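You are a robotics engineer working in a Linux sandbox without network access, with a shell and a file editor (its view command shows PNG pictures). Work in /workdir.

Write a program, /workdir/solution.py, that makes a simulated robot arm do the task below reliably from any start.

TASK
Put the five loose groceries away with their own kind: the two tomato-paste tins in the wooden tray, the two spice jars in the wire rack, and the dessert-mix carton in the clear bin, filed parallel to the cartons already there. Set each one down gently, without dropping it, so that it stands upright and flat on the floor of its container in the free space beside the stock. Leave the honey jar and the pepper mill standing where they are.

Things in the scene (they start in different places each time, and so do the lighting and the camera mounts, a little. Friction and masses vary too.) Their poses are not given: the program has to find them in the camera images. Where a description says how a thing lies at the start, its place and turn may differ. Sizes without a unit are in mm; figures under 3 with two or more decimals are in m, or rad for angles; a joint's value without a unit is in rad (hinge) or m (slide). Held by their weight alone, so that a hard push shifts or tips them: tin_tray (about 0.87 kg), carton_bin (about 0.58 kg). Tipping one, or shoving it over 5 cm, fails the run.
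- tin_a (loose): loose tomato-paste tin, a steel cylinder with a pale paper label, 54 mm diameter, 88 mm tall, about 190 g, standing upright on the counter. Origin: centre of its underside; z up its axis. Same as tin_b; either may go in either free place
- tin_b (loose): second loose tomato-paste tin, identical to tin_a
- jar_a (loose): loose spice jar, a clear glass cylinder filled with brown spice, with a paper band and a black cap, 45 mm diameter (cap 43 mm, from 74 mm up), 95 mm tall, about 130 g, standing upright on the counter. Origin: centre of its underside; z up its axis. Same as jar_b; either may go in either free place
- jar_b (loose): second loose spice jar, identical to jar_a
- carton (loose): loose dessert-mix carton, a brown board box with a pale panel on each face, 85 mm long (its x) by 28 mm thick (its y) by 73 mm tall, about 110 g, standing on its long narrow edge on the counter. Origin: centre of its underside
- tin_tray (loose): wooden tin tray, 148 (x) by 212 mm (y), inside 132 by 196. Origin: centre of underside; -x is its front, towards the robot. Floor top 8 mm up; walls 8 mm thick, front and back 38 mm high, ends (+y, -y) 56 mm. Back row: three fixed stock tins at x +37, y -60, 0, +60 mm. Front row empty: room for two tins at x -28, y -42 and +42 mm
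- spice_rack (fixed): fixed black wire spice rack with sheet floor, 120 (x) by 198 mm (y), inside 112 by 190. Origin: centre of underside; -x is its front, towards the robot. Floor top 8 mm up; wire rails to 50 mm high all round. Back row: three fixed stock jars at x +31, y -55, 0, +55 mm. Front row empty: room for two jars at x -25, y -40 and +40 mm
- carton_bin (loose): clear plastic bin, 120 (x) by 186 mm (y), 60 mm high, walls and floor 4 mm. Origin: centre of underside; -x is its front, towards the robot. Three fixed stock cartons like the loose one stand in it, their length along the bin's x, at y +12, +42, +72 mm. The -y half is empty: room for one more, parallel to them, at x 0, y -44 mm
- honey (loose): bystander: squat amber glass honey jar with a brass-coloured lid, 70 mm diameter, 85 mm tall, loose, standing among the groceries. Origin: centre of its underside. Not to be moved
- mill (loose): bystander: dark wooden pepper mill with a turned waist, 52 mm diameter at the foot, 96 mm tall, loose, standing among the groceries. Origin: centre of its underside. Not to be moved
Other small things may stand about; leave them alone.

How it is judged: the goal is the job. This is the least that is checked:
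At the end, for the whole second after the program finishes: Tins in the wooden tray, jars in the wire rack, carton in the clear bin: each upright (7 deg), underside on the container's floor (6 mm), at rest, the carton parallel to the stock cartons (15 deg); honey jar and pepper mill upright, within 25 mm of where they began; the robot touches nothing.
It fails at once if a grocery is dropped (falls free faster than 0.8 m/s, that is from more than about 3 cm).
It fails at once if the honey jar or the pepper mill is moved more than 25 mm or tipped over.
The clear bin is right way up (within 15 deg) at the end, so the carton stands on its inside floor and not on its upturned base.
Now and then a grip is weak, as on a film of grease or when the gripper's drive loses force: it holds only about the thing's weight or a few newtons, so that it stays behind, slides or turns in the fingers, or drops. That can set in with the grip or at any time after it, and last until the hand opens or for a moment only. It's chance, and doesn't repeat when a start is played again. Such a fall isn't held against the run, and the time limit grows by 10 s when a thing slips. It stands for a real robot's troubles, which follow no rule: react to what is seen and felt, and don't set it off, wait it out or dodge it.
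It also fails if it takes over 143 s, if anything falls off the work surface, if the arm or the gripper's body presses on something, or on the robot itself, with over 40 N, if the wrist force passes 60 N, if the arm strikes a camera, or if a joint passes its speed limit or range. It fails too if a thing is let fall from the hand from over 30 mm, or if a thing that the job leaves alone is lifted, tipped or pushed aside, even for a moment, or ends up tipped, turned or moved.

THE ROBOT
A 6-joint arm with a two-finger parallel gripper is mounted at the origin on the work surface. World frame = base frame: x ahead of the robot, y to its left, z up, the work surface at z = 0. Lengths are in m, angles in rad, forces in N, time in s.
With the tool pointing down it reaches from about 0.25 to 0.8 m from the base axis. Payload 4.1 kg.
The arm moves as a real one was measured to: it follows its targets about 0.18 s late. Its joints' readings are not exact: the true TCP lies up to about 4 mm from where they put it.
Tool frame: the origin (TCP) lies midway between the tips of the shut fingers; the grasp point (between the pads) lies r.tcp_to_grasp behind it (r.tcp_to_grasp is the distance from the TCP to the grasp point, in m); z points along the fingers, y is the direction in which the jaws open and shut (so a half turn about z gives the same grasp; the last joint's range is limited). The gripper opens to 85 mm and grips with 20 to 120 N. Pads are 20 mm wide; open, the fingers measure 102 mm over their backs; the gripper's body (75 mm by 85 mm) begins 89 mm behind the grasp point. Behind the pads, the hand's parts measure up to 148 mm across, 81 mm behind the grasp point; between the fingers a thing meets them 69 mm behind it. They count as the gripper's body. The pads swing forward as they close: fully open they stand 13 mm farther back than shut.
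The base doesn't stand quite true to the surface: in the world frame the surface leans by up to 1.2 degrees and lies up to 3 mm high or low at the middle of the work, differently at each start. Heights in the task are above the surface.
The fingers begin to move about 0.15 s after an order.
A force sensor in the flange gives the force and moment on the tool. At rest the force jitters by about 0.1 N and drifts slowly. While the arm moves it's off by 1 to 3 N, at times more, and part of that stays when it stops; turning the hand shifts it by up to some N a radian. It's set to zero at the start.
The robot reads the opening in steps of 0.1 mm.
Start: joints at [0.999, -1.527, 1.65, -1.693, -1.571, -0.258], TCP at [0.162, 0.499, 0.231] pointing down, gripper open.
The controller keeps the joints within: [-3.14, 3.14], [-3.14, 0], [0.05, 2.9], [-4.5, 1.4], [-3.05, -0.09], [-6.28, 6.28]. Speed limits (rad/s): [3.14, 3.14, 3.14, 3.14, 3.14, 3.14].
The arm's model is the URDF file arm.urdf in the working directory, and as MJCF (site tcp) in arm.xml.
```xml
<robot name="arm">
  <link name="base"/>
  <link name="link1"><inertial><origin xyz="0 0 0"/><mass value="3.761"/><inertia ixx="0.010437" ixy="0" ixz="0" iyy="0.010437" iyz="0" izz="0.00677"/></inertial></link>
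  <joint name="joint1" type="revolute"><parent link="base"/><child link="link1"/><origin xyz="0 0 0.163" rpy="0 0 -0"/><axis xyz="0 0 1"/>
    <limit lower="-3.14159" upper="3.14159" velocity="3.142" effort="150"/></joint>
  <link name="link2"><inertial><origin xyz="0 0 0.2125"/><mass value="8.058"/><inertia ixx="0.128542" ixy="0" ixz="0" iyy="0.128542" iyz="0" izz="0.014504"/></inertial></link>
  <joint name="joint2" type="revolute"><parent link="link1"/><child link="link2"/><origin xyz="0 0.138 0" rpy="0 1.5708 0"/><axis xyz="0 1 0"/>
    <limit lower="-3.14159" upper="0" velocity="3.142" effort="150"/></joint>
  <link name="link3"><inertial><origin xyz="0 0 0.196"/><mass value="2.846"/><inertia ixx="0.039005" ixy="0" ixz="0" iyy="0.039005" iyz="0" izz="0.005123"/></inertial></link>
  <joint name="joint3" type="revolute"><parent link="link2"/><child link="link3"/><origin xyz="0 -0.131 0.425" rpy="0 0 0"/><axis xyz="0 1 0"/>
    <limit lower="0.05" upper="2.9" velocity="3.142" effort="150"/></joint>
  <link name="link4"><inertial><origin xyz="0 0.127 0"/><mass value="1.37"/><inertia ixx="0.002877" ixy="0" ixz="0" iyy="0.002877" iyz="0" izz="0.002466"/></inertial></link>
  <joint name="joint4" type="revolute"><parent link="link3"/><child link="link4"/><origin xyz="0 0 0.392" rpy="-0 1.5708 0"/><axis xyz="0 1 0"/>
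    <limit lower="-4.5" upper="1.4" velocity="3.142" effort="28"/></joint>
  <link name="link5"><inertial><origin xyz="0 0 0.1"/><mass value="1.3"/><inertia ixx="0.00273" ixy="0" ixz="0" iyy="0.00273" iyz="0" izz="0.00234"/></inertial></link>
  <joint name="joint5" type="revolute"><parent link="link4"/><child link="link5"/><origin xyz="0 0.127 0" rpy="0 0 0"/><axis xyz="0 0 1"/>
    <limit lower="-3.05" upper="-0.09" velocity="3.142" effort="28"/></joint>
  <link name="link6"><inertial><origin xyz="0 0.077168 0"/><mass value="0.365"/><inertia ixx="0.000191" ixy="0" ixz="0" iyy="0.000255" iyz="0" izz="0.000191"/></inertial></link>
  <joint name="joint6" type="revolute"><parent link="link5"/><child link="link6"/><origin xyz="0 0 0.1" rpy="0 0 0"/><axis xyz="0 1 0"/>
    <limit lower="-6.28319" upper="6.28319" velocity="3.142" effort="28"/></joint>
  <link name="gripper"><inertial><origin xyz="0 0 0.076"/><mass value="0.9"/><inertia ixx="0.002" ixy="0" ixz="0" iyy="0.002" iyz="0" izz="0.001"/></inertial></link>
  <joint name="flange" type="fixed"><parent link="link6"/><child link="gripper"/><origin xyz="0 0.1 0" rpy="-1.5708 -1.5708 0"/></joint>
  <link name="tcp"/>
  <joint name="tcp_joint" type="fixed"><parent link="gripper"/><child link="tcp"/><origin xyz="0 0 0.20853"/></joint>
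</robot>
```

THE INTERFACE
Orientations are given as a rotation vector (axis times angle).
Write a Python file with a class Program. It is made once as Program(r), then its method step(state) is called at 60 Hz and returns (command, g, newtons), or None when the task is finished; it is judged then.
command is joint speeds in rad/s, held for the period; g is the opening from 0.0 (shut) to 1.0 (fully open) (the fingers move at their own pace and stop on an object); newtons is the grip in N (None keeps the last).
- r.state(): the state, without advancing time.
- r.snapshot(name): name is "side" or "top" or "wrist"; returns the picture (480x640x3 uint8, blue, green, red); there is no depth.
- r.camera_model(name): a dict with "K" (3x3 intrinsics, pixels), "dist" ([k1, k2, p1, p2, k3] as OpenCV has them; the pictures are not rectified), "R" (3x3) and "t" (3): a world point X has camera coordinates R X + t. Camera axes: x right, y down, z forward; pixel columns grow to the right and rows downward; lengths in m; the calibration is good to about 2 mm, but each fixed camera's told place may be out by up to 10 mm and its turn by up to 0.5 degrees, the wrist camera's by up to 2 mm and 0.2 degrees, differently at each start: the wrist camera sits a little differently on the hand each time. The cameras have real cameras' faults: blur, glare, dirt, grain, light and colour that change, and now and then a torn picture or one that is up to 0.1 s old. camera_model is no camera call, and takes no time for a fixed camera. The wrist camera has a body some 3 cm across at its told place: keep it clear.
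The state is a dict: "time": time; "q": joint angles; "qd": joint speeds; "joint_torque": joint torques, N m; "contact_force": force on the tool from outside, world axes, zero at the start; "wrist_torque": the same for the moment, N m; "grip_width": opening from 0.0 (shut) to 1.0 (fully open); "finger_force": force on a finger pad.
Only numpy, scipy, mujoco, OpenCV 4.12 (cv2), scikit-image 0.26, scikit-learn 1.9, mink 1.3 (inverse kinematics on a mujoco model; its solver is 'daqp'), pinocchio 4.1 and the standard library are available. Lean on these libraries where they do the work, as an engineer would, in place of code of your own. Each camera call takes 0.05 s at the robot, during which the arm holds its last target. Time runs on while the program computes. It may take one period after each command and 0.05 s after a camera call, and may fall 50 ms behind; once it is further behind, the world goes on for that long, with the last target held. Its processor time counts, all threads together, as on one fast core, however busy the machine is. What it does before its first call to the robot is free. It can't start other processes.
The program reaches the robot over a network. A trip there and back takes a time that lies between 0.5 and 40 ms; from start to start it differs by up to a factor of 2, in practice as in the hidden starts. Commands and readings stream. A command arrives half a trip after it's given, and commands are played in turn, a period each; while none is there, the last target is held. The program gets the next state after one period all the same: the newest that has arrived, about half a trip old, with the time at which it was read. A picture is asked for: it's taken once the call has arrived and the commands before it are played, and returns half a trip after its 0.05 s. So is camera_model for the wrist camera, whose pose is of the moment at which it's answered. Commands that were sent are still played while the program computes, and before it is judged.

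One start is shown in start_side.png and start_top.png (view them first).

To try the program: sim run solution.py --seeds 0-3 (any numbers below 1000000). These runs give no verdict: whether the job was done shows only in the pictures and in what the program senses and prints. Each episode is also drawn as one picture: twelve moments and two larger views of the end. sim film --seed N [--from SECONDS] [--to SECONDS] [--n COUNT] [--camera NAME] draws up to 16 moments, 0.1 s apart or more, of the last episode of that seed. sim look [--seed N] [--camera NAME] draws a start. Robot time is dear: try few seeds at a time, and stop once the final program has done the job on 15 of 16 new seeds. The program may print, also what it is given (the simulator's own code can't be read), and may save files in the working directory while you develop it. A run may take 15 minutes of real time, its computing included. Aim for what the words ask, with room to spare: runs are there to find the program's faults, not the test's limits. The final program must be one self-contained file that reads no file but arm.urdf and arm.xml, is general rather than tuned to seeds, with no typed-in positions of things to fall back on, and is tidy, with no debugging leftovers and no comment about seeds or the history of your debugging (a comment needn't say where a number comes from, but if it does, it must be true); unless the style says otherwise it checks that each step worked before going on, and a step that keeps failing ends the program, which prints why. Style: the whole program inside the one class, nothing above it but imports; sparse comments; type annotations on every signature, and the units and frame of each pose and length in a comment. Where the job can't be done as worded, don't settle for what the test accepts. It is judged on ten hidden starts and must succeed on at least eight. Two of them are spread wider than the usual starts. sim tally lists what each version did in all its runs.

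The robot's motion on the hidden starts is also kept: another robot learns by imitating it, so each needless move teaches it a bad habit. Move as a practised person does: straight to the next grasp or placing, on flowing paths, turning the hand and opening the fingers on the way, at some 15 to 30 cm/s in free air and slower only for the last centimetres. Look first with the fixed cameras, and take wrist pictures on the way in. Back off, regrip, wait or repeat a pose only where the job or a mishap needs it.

```bash
cd /workdir; ls -la; cat arm.xml; sim --help; nproc; free -g
```

View /workdir/start_side.png

View /workdir/start_top.png

```text
total 744
drwxr-xr-x  3 agent agent   4096 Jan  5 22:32 .
drwxr-xr-x 23 root  root    4096 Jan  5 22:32 ..
-rw-r--r--  1 agent agent   2854 Jan  1  1970 arm.urdf
-rw-r--r--  1 agent agent   1909 Jan  1  1970 arm.xml
drwxr-xr-x  2 agent agent   4096 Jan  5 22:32 pics
-rw-r--r--  1 agent agent 405109 Jan  1  1970 start_side.png
-rw-r--r--  1 agent agent 332032 Jan  1  1970 start_top.png
<mujoco model="arm">
  <compiler angle="radian" eulerseq="XYZ"/>
  <worldbody>
    <body name="link1" pos="0 0 0.163" euler="0 0 -0">
      <joint name="joint1" axis="0 0 1" range="-3.14159 3.14159" armature="2.92"/>
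      <inertial pos="0 0 0" mass="3.761" fullinertia="0.010437 0.010437 0.00677 0 0 0"/>
      <body name="link2" pos="0 0.138 0" euler="0 1.5708 0">
        <joint name="joint2" axis="0 1 0" range="-3.14159 0" armature="2.92"/>
        <inertial pos="0 0 0.2125" mass="8.058" fullinertia="0.128542 0.128542 0.014504 0 0 0"/>
        <body name="link3" pos="0 -0.131 0.425" euler="0 0 0">
          <joint name="joint3" axis="0 1 0" range="0.05 2.9" armature="2.59"/>
          <inertial pos="0 0 0.196" mass="2.846" fullinertia="0.039005 0.039005 0.005123 0 0 0"/>
          <body name="link4" pos="0 0 0.392" euler="-0 1.5708 0">
            <joint name="joint4" axis="0 1 0" range="-4.5 1.4" armature="0.303"/>
            <inertial pos="0 0.127 0" mass="1.37" fullinertia="0.002877 0.002877 0.002466 0 0 0"/>
            <body name="link5" pos="0 0.127 0" euler="0 0 0">
              <joint name="joint5" axis="0 0 1" range="-3.05 -0.09" armature="0.298"/>
              <inertial pos="0 0 0.1" mass="1.3" fullinertia="0.00273 0.00273 0.00234 0 0 0"/>
              <body name="link6" pos="0 0 0.1" euler="0 0 0">
                <joint name="joint6" axis="0 1 0" range="-6.28319 6.28319" armature="0.292"/>
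                <inertial pos="0 0.077168 0" mass="0.365" fullinertia="0.000191 0.000255 0.000191 0 0 0"/>
                <body name="gripper" pos="0 0.1 0" euler="-1.5708 -1.5708 0">
                  <inertial pos="0 0 0.076" mass="0.9" diaginertia="0.002 0.002 0.001"/>
                  <site name="tcp" pos="0 0 0.20853"/>
                </body>
              </body>
            </body>
          </body>
        </body>
      </body>
    </body>
  </worldbody>
</mujoco>usage: sim [-h] {run,look,film,tally} ...

positional arguments:
  {run,look,film,tally}

options:
  -h, --help            show this help message and exit
4
               total        used        free      shared  buff/cache   available
Mem:               7           0           6           0           0           7
Swap:              0           0           0
```

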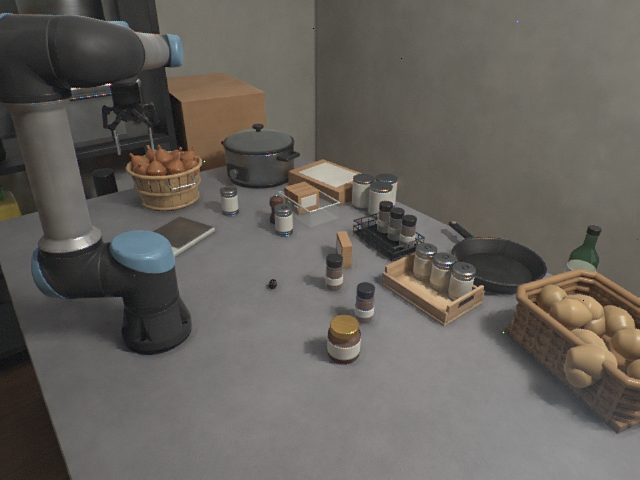

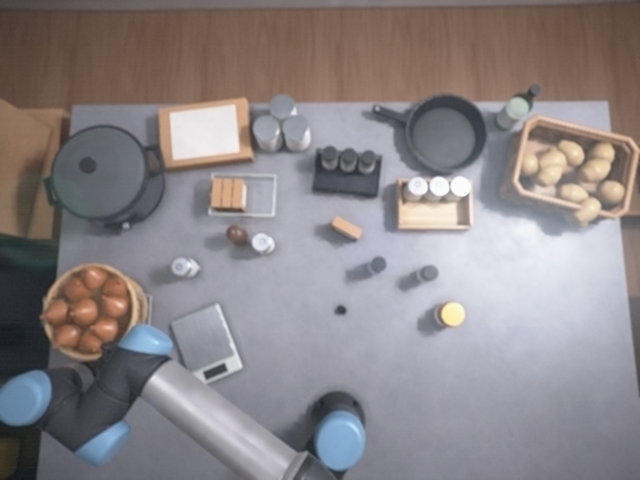

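```bash
cd /workdir; for c in run look film tally; do sim $c --help; done; time sim look --seed 1; ls pics; which python python3; python3 -c "import cv2,mujoco,mink;print(mujoco.__version__)"; python3 -c "import matplotlib"
```

```text
usage: sim run [-h] [--seeds SEEDS] [--film] program

positional arguments:
  program

options:
  -h, --help     show this help message and exit
  --seeds SEEDS
  --film
usage: sim look [-h] [--seed SEED] [--camera CAMERA]

options:
  -h, --help       show this help message and exit
  --seed SEED
  --camera CAMERA
usage: sim film [-h] [--seed SEED] [--from START] [--to STOP] [--n N]
                [--camera CAMERA]

options:
  -h, --help       show this help message and exit
  --seed SEED
  --from START
  --to STOP
  --n N
  --camera CAMERA
usage: sim tally [-h] [program]

positional arguments:
  program

options:
  -h, --help  show this help message and exit
picture: /workdir/pics/look_1.png
look_1.png
/bin/python
/bin/python3
3.10.0

real	0m5.612s
user	0m0.028s
sys	0m0.012s
Traceback (most recent call last):
  File "<string>", line 1, in <module>
    import matplotlib
ModuleNotFoundError: No module named 'matplotlib'
```

View /workdir/pics/look_1.png

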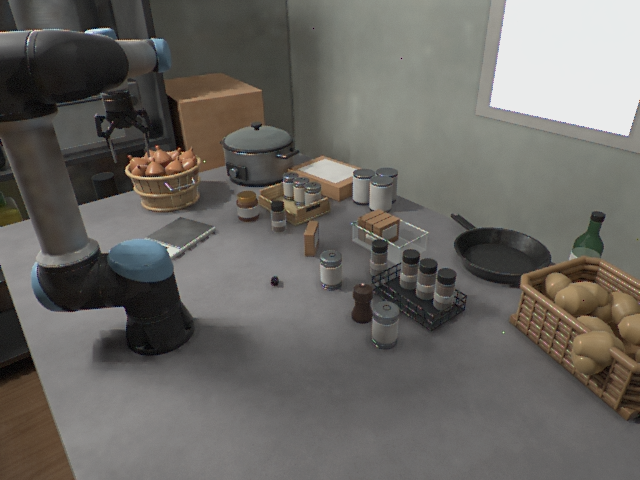

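```bash
cd /workdir; mkdir -p data dev; cat > dev/cap.py <<'E'
import numpy as np, pickle, os, time
class Program:
    def __init__(s,r):
        s.r=r
    def step(s,st):
        r=s.r; d={'state':st,'g':r.tcp_to_grasp}
        for n in ('top','side','wrist'):
            d[n]=[r.snapshot(n) for _ in range(3 if n!='wrist' else 1)]; d[n+'_m']=r.camera_model(n)
        f='data/cap_%d.pkl'%time.time_ns()
        pickle.dump(d,open(f,'wb')); print(f, [a for a in dir(r) if a[0]!='_'])
        return None
E
time sim run dev/cap.py --seeds 0-3; python3 -c "
import pickle,glob,numpy as np
np.set_printoptions(precision=4,suppress=True)
for f in sorted(glob.glob('data/cap*'))[:2]:
  d=pickle.load(open(f,'rb'));print(d['state'],d['g'])
  for n in ('top','side','wrist'):
    m=d[n+'_m'];print(n,m,-np.array(m['R']).T@m['t'])
"
```

```text
seed 0: ran (1.71 s)
  peaks (forces smoothed over 0.04 s; joint_speed as a share of its limit): {'wrist_N': 0.02, 'joint_speed': 0.0}
  printed:
    data/cap_1799188732568305417.pkl ['Unreachable', 'camera_model', 'snapshot', 'state', 'tcp_to_grasp']
seed 1: ran (1.7 s)
  peaks (forces smoothed over 0.04 s; joint_speed as a share of its limit): {'wrist_N': 0.02, 'joint_speed': 0.0}
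  printed:
    data/cap_1799188730909843552.pkl ['Unreachable', 'camera_model', 'snapshot', 'state', 'tcp_to_grasp']
seed 2: ran (1.72 s)
  peaks (forces smoothed over 0.04 s; joint_speed as a share of its limit): {'wrist_N': 0.02, 'joint_speed': 0.0}
  printed:
    data/cap_1799188732662382191.pkl ['Unreachable', 'camera_model', 'snapshot', 'state', 'tcp_to_grasp']
seed 3: ran (1.72 s)
  peaks (forces smoothed over 0.04 s; joint_speed as a share of its limit): {'wrist_N': 0.02, 'joint_speed': 0.0}
  printed:
    data/cap_1799188731862763732.pkl ['Unreachable', 'camera_model', 'snapshot', 'state', 'tcp_to_grasp']
4 run
{'time': 0.0, 'q': array([ 0.9989, -1.5271,  1.6496, -1.6932, -1.5708, -0.2581]), 'qd': array([-0.0005,  0.0004, -0.0017, -0.0005,  0.003 ,  0.0016]), 'joint_torque': array([ -0.4526, -24.6608, -22.9578,  -2.576 ,   0.015 ,   0.0502]), 'contact_force': array([0., 0., 0.]), 'wrist_torque': array([0.0078, 0.0052, 0.003 ]), 'finger_force': 0.0, 'grip_width': 0.999344262295082} 0.0188
top {'K': array([[427.7067,   0.    , 319.5   ],
       [  0.    , 427.7067, 239.5   ],
       [  0.    ,   0.    ,   1.    ]]), 'dist': array([-0.05,  0.06,  0.  ,  0.  ,  0.  ]), 'R': array([[-0.0199, -0.9998, -0.0053],
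       [-0.9904,  0.0205, -0.1371],
       [ 0.1371,  0.0025, -0.9905]]), 't': array([0.0521, 0.4979, 1.2076])} [0.3285 0.0389 1.2647]
side {'K': array([[461.06  ,   0.    , 322.1   ],
       [  0.    , 460.9133, 239.1867],
       [  0.    ,   0.    ,   1.    ]]), 'dist': array([ 0.0076, -0.0499, -0.0001, -0.0005,  0.0331]), 'R': array([[ 0.7801, -0.6246, -0.0365],
       [-0.3474, -0.3839, -0.8555],
       [ 0.5203,  0.6801, -0.5165]]), 't': array([-0.3734,  0.2124,  1.0583])} [-0.1855 -0.8714  0.7147]
wrist {'K': array([[392.96,   0.  , 312.03],
       [  0.  , 391.87, 242.01],
       [  0.  ,   0.  ,   1.  ]]), 'dist': array([-0.0515,  0.0546, -0.0006,  0.0004, -0.0178]), 'R': array([[ 0.9511, -0.3088,  0.0001],
       [-0.3012, -0.9277,  0.2204],
       [-0.068 , -0.2097, -0.9754]]), 't': array([0.0198, 0.4838, 0.5404])} [0.1636 0.5683 0.4205]
{'time': 0.0, 'q': array([ 0.9989, -1.5271,  1.6496, -1.6932, -1.5708, -0.2581]), 'qd': array([-0.0012,  0.0009,  0.0004,  0.0013, -0.0008, -0.0007]), 'joint_torque': array([  0.5817, -25.828 , -22.8896,  -2.4814,   0.031 ,  -0.0077]), 'contact_force': array([0., 0., 0.]), 'wrist_torque': array([-0.0062,  0.001 ,  0.0047]), 'finger_force': 0.0, 'grip_width': 0.999344262295082} 0.0188
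top {'K': array([[427.7067,   0.    , 319.5   ],
       [  0.    , 427.7067, 239.5   ],
       [  0.    ,   0.    ,   1.    ]]), 'dist': array([-0.05,  0.06,  0.  ,  0.  ,  0.  ]), 'R': array([[ 0.0235, -0.9997, -0.0095],
       [-0.9898, -0.022 , -0.141 ],
       [ 0.1407,  0.0127, -0.99  ]]), 't': array([0.0334, 0.4858, 1.2092])} [0.3099 0.0287 1.2659]
side {'K': array([[461.06  ,   0.    , 322.1   ],
       [  0.    , 460.9133, 239.1867],
       [  0.    ,   0.    ,   1.    ]]), 'dist': array([ 0.0076, -0.0499, -0.0001, -0.0005,  0.0331]), 'R': array([[ 0.7806, -0.6245,  0.0264],
       [-0.2831, -0.3909, -0.8758],
       [ 0.5573,  0.6762, -0.4819]]), 't': array([-0.3759,  0.1828,  1.0338])} [-0.231  -0.8623  0.6683]
wrist {'K': array([[392.96,   0.  , 312.03],
       [  0.  , 391.87, 242.01],
       [  0.  ,   0.  ,   1.  ]]), 'dist': array([-0.0515,  0.0546, -0.0006,  0.0004, -0.0178]), 'R': array([[ 0.9511, -0.3088,  0.0001],
       [-0.3012, -0.9277,  0.2204],
       [-0.068 , -0.2097, -0.9754]]), 't': array([0.0198, 0.4838, 0.5404])} [0.1636 0.5683 0.4205]

real	0m10.946s
user	0m0.037s
sys	0m0.005s
```

```bash
cd /workdir; mv data/cap_1799188732568305417.pkl data/s0.pkl; mv data/cap_1799188730909843552.pkl data/s1.pkl; mv data/cap_1799188732662382191.pkl data/s2.pkl; mv data/cap_1799188731862763732.pkl data/s3.pkl
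sed -i "s/range(3 if/range(2 if/" dev/cap.py
sim run dev/cap.py --seeds 4-31 > cap.log; awk '/^seed/{s=$2; sub(":","",s)} /data\/cap/{print "mv "$1" data/s"s".pkl"}' cap.log | sh; ls data
cat > dev/mont.py <<'E'
import pickle,cv2,numpy as np
for k in range(4):
    T=[];S=[]
    for s in range(8*k,8*k+8):
        d=pickle.load(open(f'data/s{s}.pkl','rb'))
        a=cv2.resize(d['top'][0][100:380,110:560],None,fx=1.7,fy=1.7,interpolation=cv2.INTER_CUBIC); cv2.putText(a,str(s),(5,25),0,1,(0,0,255),2);T.append(a)
        a=cv2.resize(d['side'][0][130:410,130:580],None,fx=1.7,fy=1.7,interpolation=cv2.INTER_CUBIC); cv2.putText(a,str(s),(5,25),0,1,(0,0,255),2);S.append(a)
    for n,L in(('t',T),('s',S)):
        cv2.imwrite(f'pics/m{n}{k}.png',np.vstack([np.hstack(L[i:i+2]) for i in range(0,8,2)]))
E
python3 dev/mont.py
```

View /workdir/pics/mt0.png

View /workdir/pics/ms0.png

```text
s0.pkl
s1.pkl
s10.pkl
s11.pkl
s12.pkl
s13.pkl
s14.pkl
s15.pkl
s16.pkl
s17.pkl
s18.pkl
s19.pkl
s2.pkl
s20.pkl
s21.pkl
s22.pkl
s23.pkl
s24.pkl
s25.pkl
s26.pkl
s27.pkl
s28.pkl
s29.pkl
s3.pkl
s30.pkl
s31.pkl
s4.pkl
s5.pkl
s6.pkl
s7.pkl
s8.pkl
s9.pkl
```

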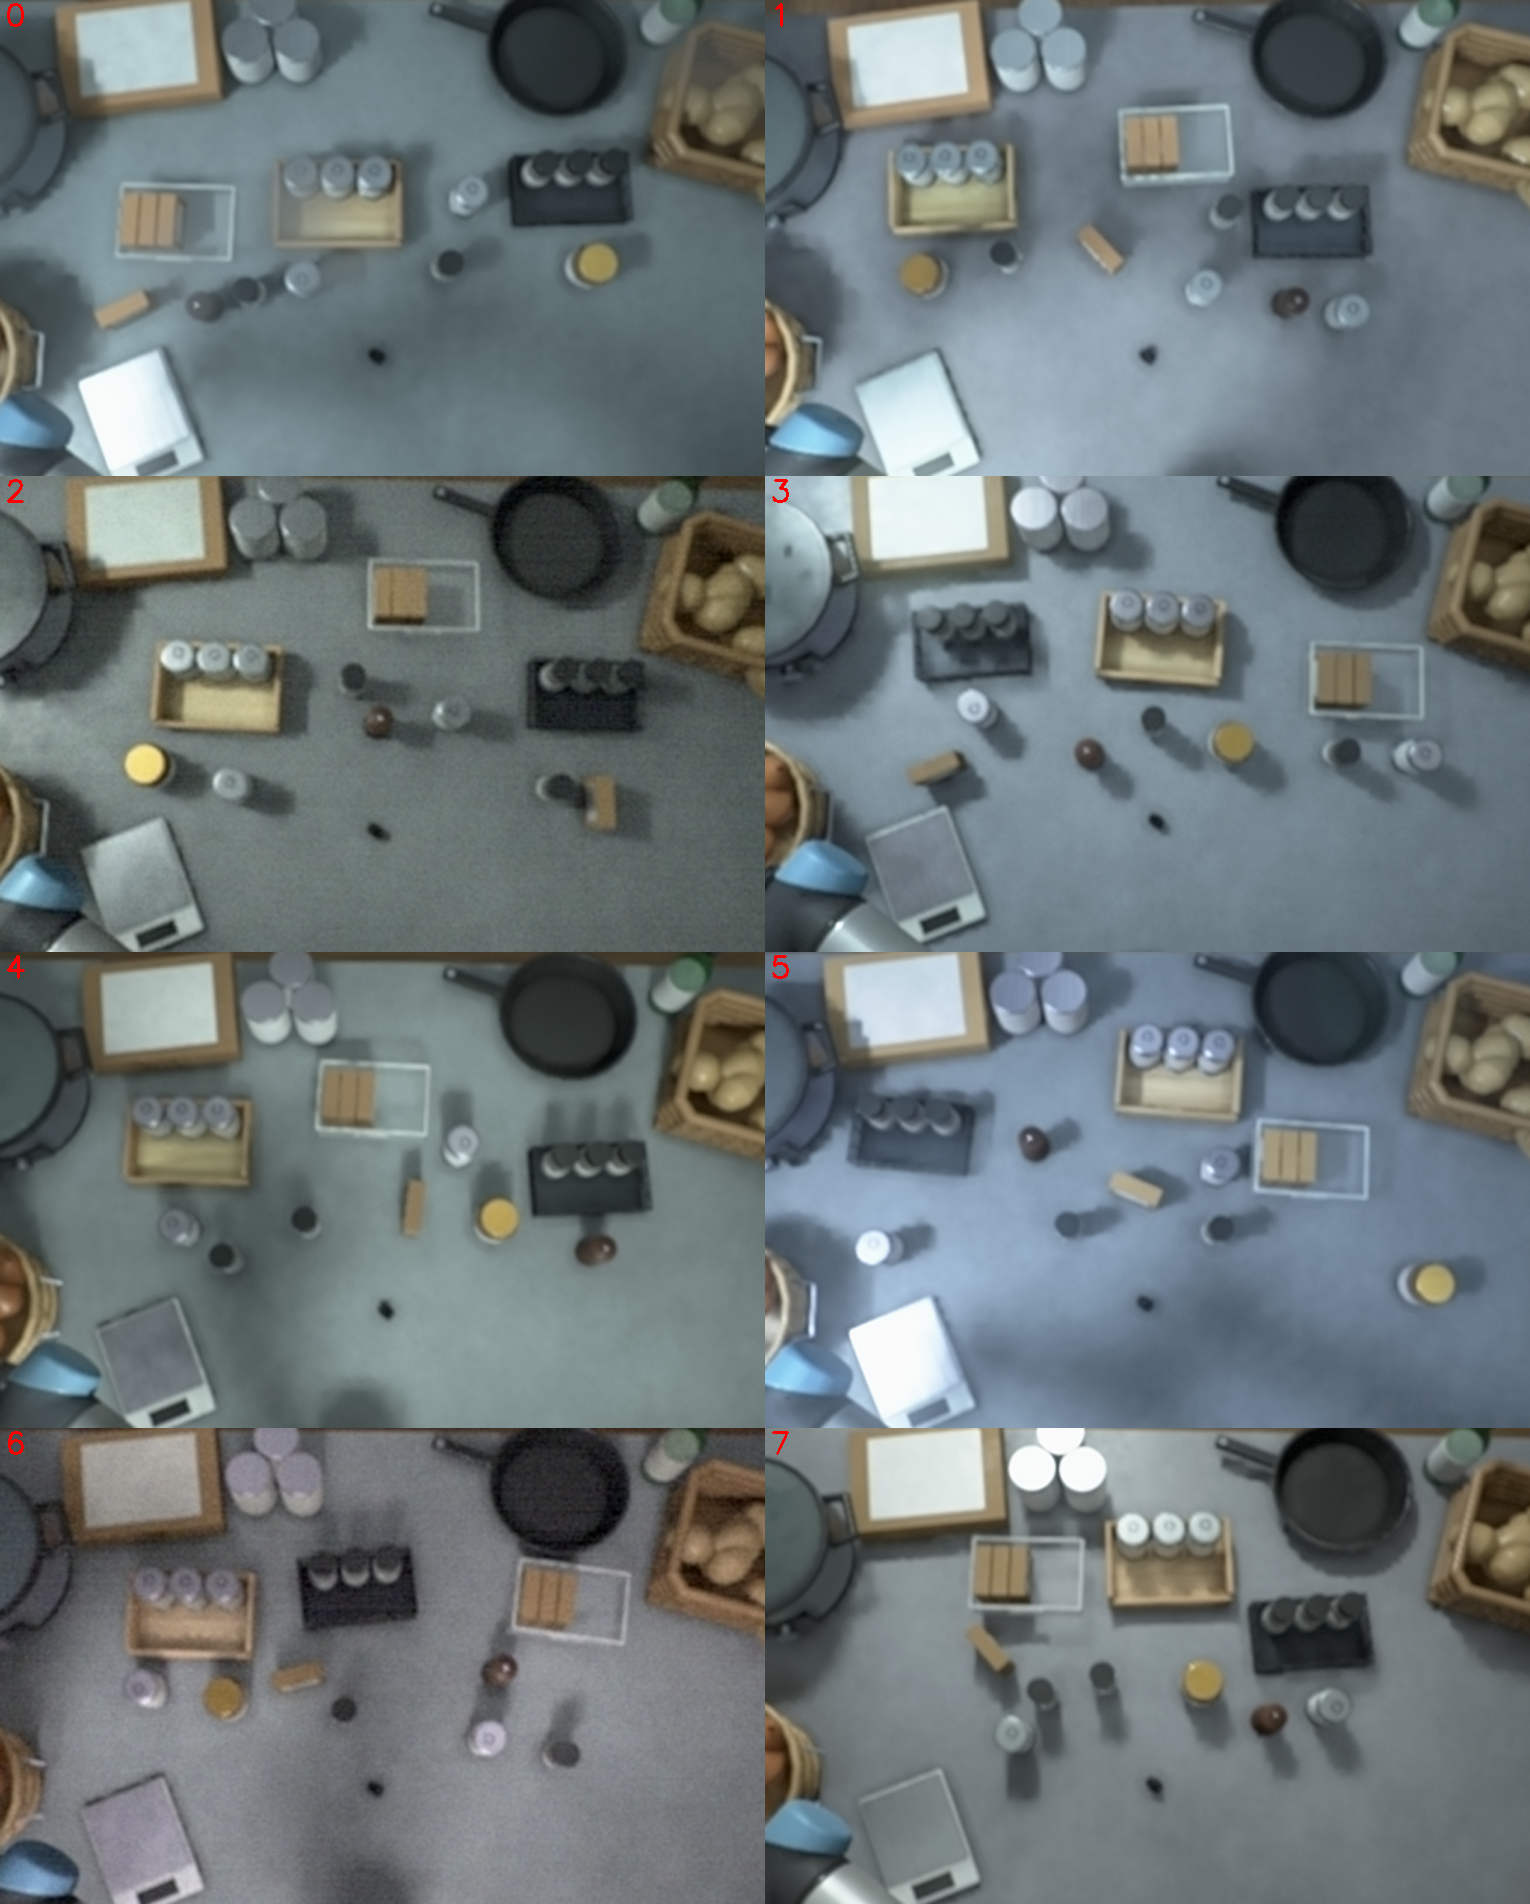

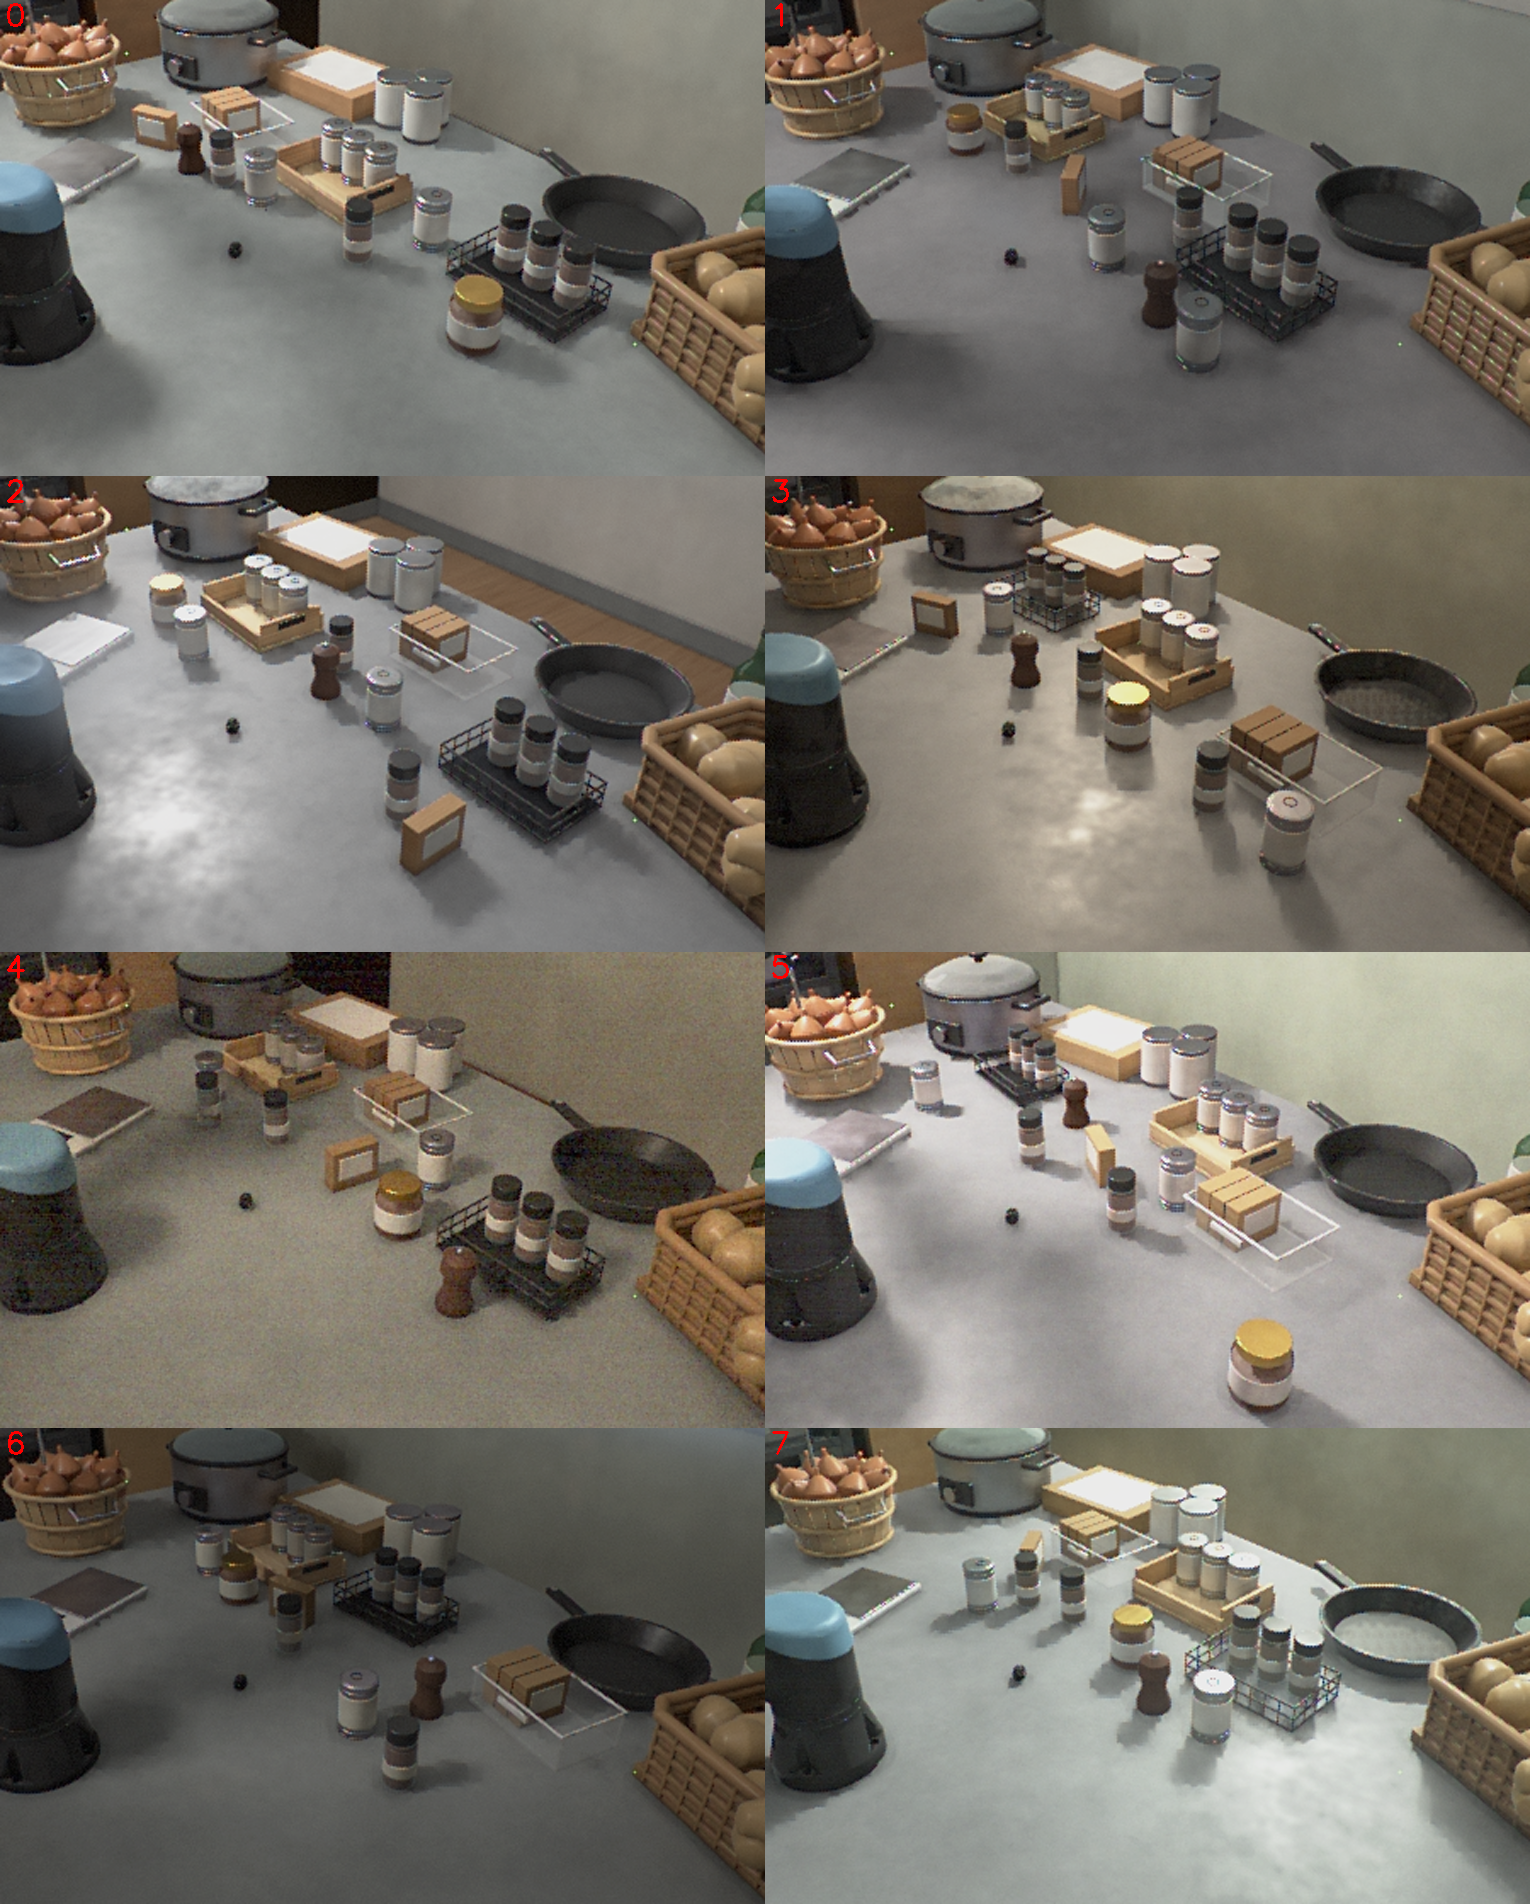

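View /workdir/pics/mt1.png

View /workdir/pics/mt2.png

```bash
cd /workdir; python3 -c "
import pickle,cv2,numpy as np,mujoco
np.set_printoptions(precision=4,suppress=True)
d=pickle.load(open('data/s0.pkl','rb'));cv2.imwrite('pics/w.png',d['wrist'][0])
m=mujoco.MjModel.from_xml_path('arm.xml');D=mujoco.MjData(m)
for s in range(4):
  d=pickle.load(open(f'data/s{s}.pkl','rb'))
  D.qpos[:]=d['state']['q'];mujoco.mj_kinematics(m,D);R=D.site_xmat[0].reshape(3,3);p=D.site_xpos[0]
  w=d['wrist_m'];print(R,p);print(R.T@w['R'].T,R.T@(-w['R'].T@w['t']-p))
"
```

View /workdir/pics/w.png

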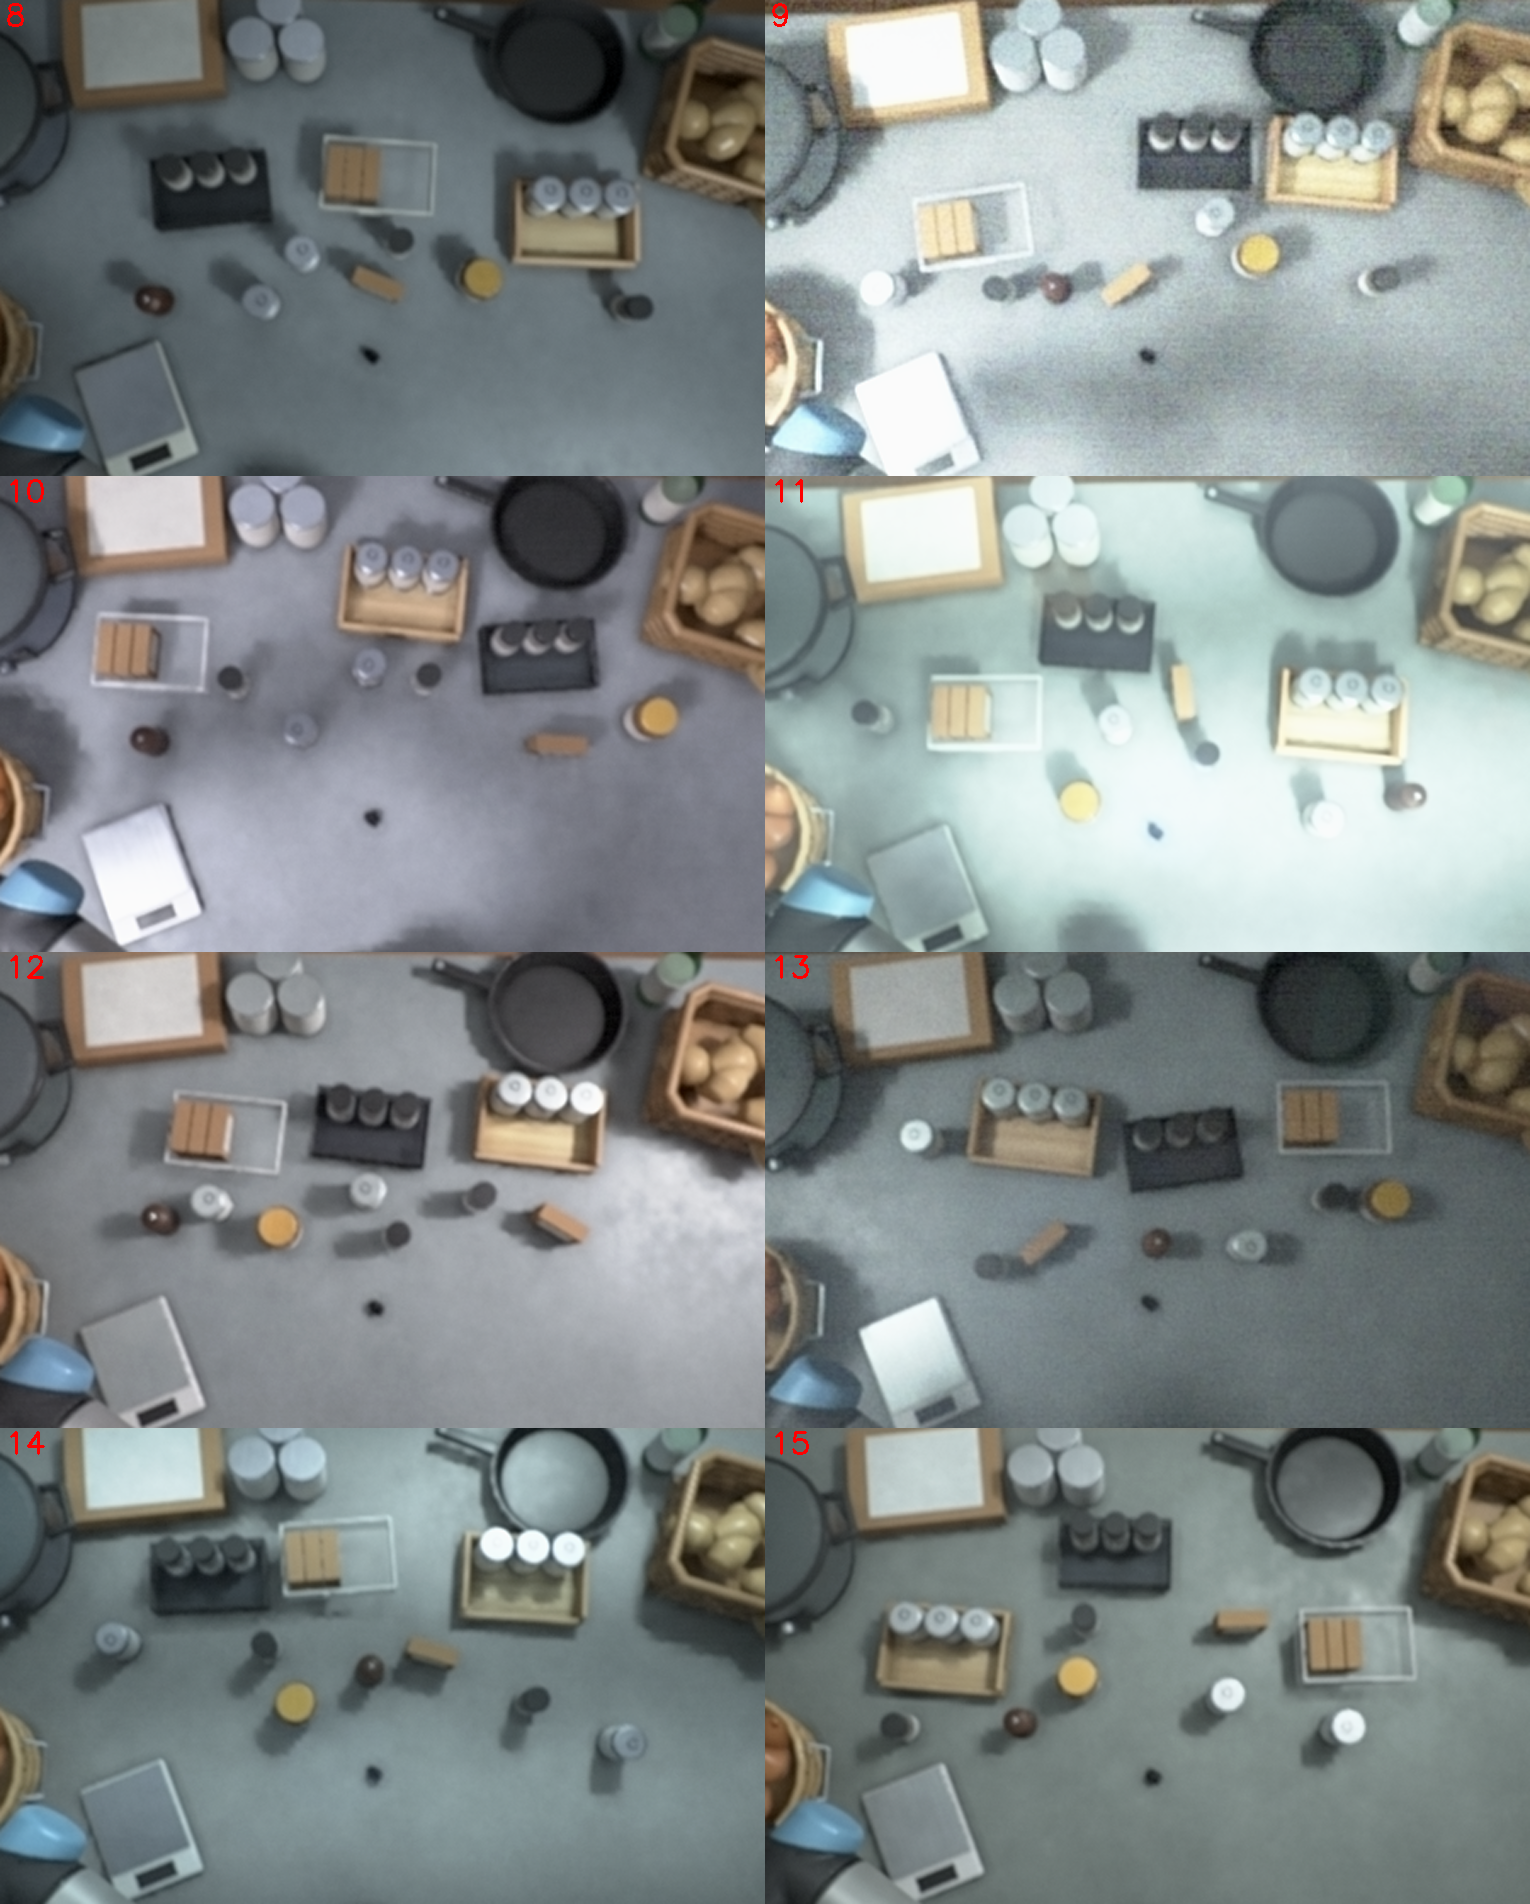

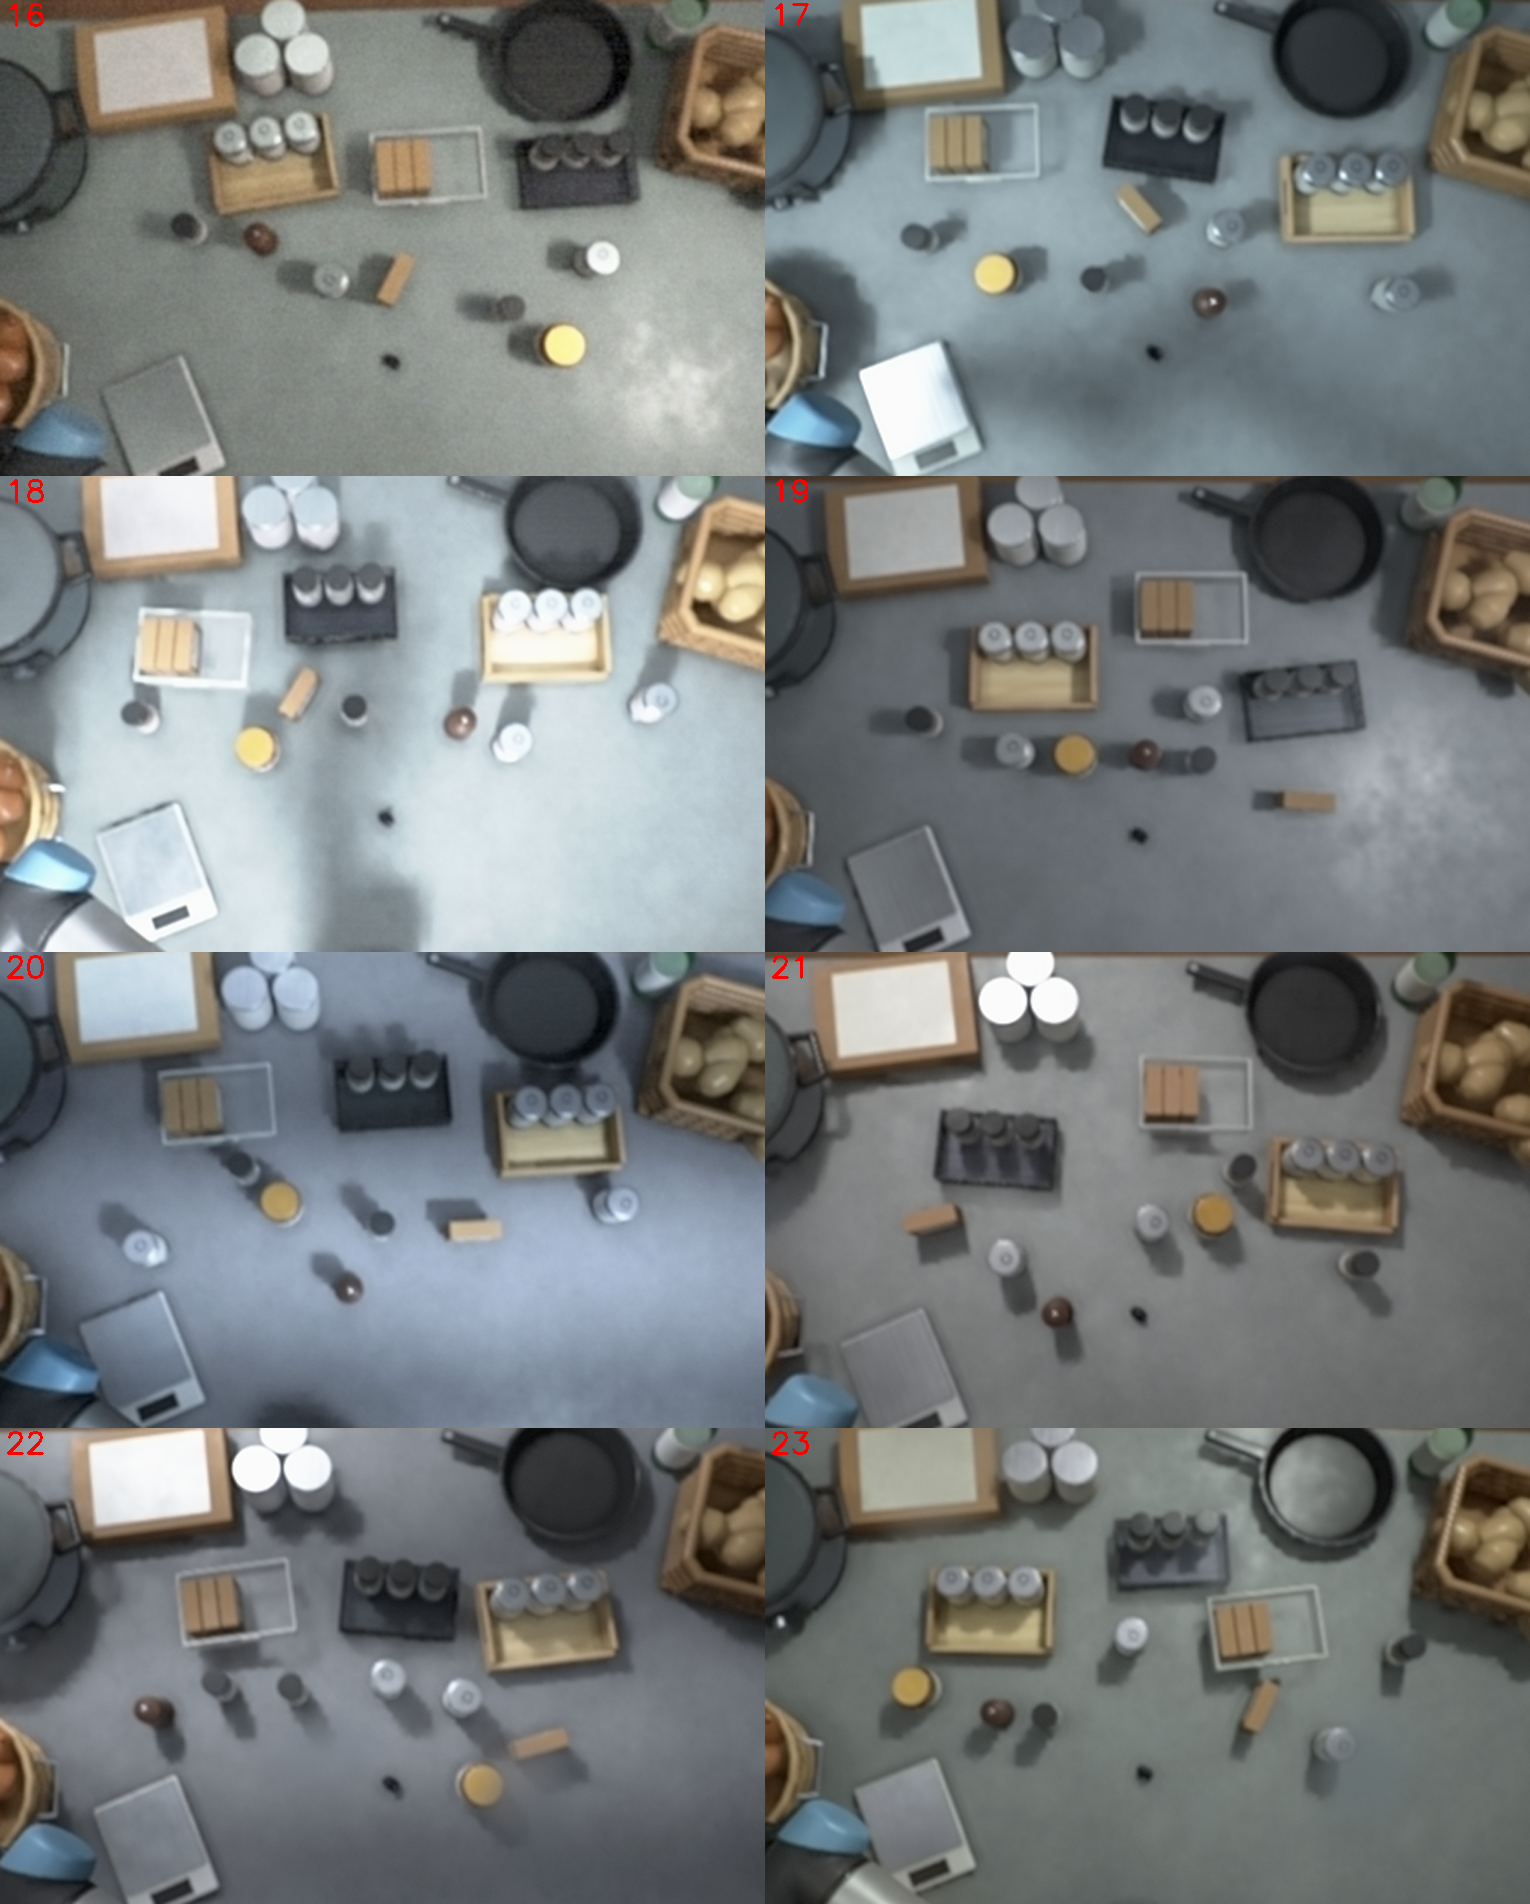

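```text
[[ 0.3086  0.9512 -0.0001]
 [ 0.9512 -0.3086 -0.0001]
 [-0.0001 -0.     -1.    ]] [0.162  0.4993 0.2311]
[[-0.0002 -0.9754 -0.2203]
 [ 1.     -0.0002  0.0001]
 [-0.0001 -0.2203  0.9754]] [ 0.066  -0.0198 -0.1893]
[[ 0.3087  0.9512 -0.0001]
 [ 0.9512 -0.3087 -0.0001]
 [-0.0001 -0.     -1.    ]] [0.162  0.4994 0.2311]
[[-0.0001 -0.9754 -0.2203]
 [ 1.     -0.0002  0.0001]
 [-0.0001 -0.2203  0.9754]] [ 0.066  -0.0198 -0.1893]
[[ 0.3087  0.9512 -0.    ]
 [ 0.9512 -0.3087 -0.0001]
 [-0.0001 -0.     -1.    ]] [0.162  0.4993 0.2311]
[[-0.0002 -0.9754 -0.2203]
 [ 1.     -0.0002  0.0001]
 [-0.0001 -0.2203  0.9754]] [ 0.066  -0.0198 -0.1893]
[[ 0.3087  0.9512 -0.0001]
 [ 0.9512 -0.3087 -0.0001]
 [-0.0001 -0.0001 -1.    ]] [0.162  0.4994 0.2312]
[[-0.0002 -0.9754 -0.2203]
 [ 1.     -0.0002  0.0001]
 [-0.0002 -0.2203  0.9754]] [ 0.066  -0.0198 -0.1893]
```

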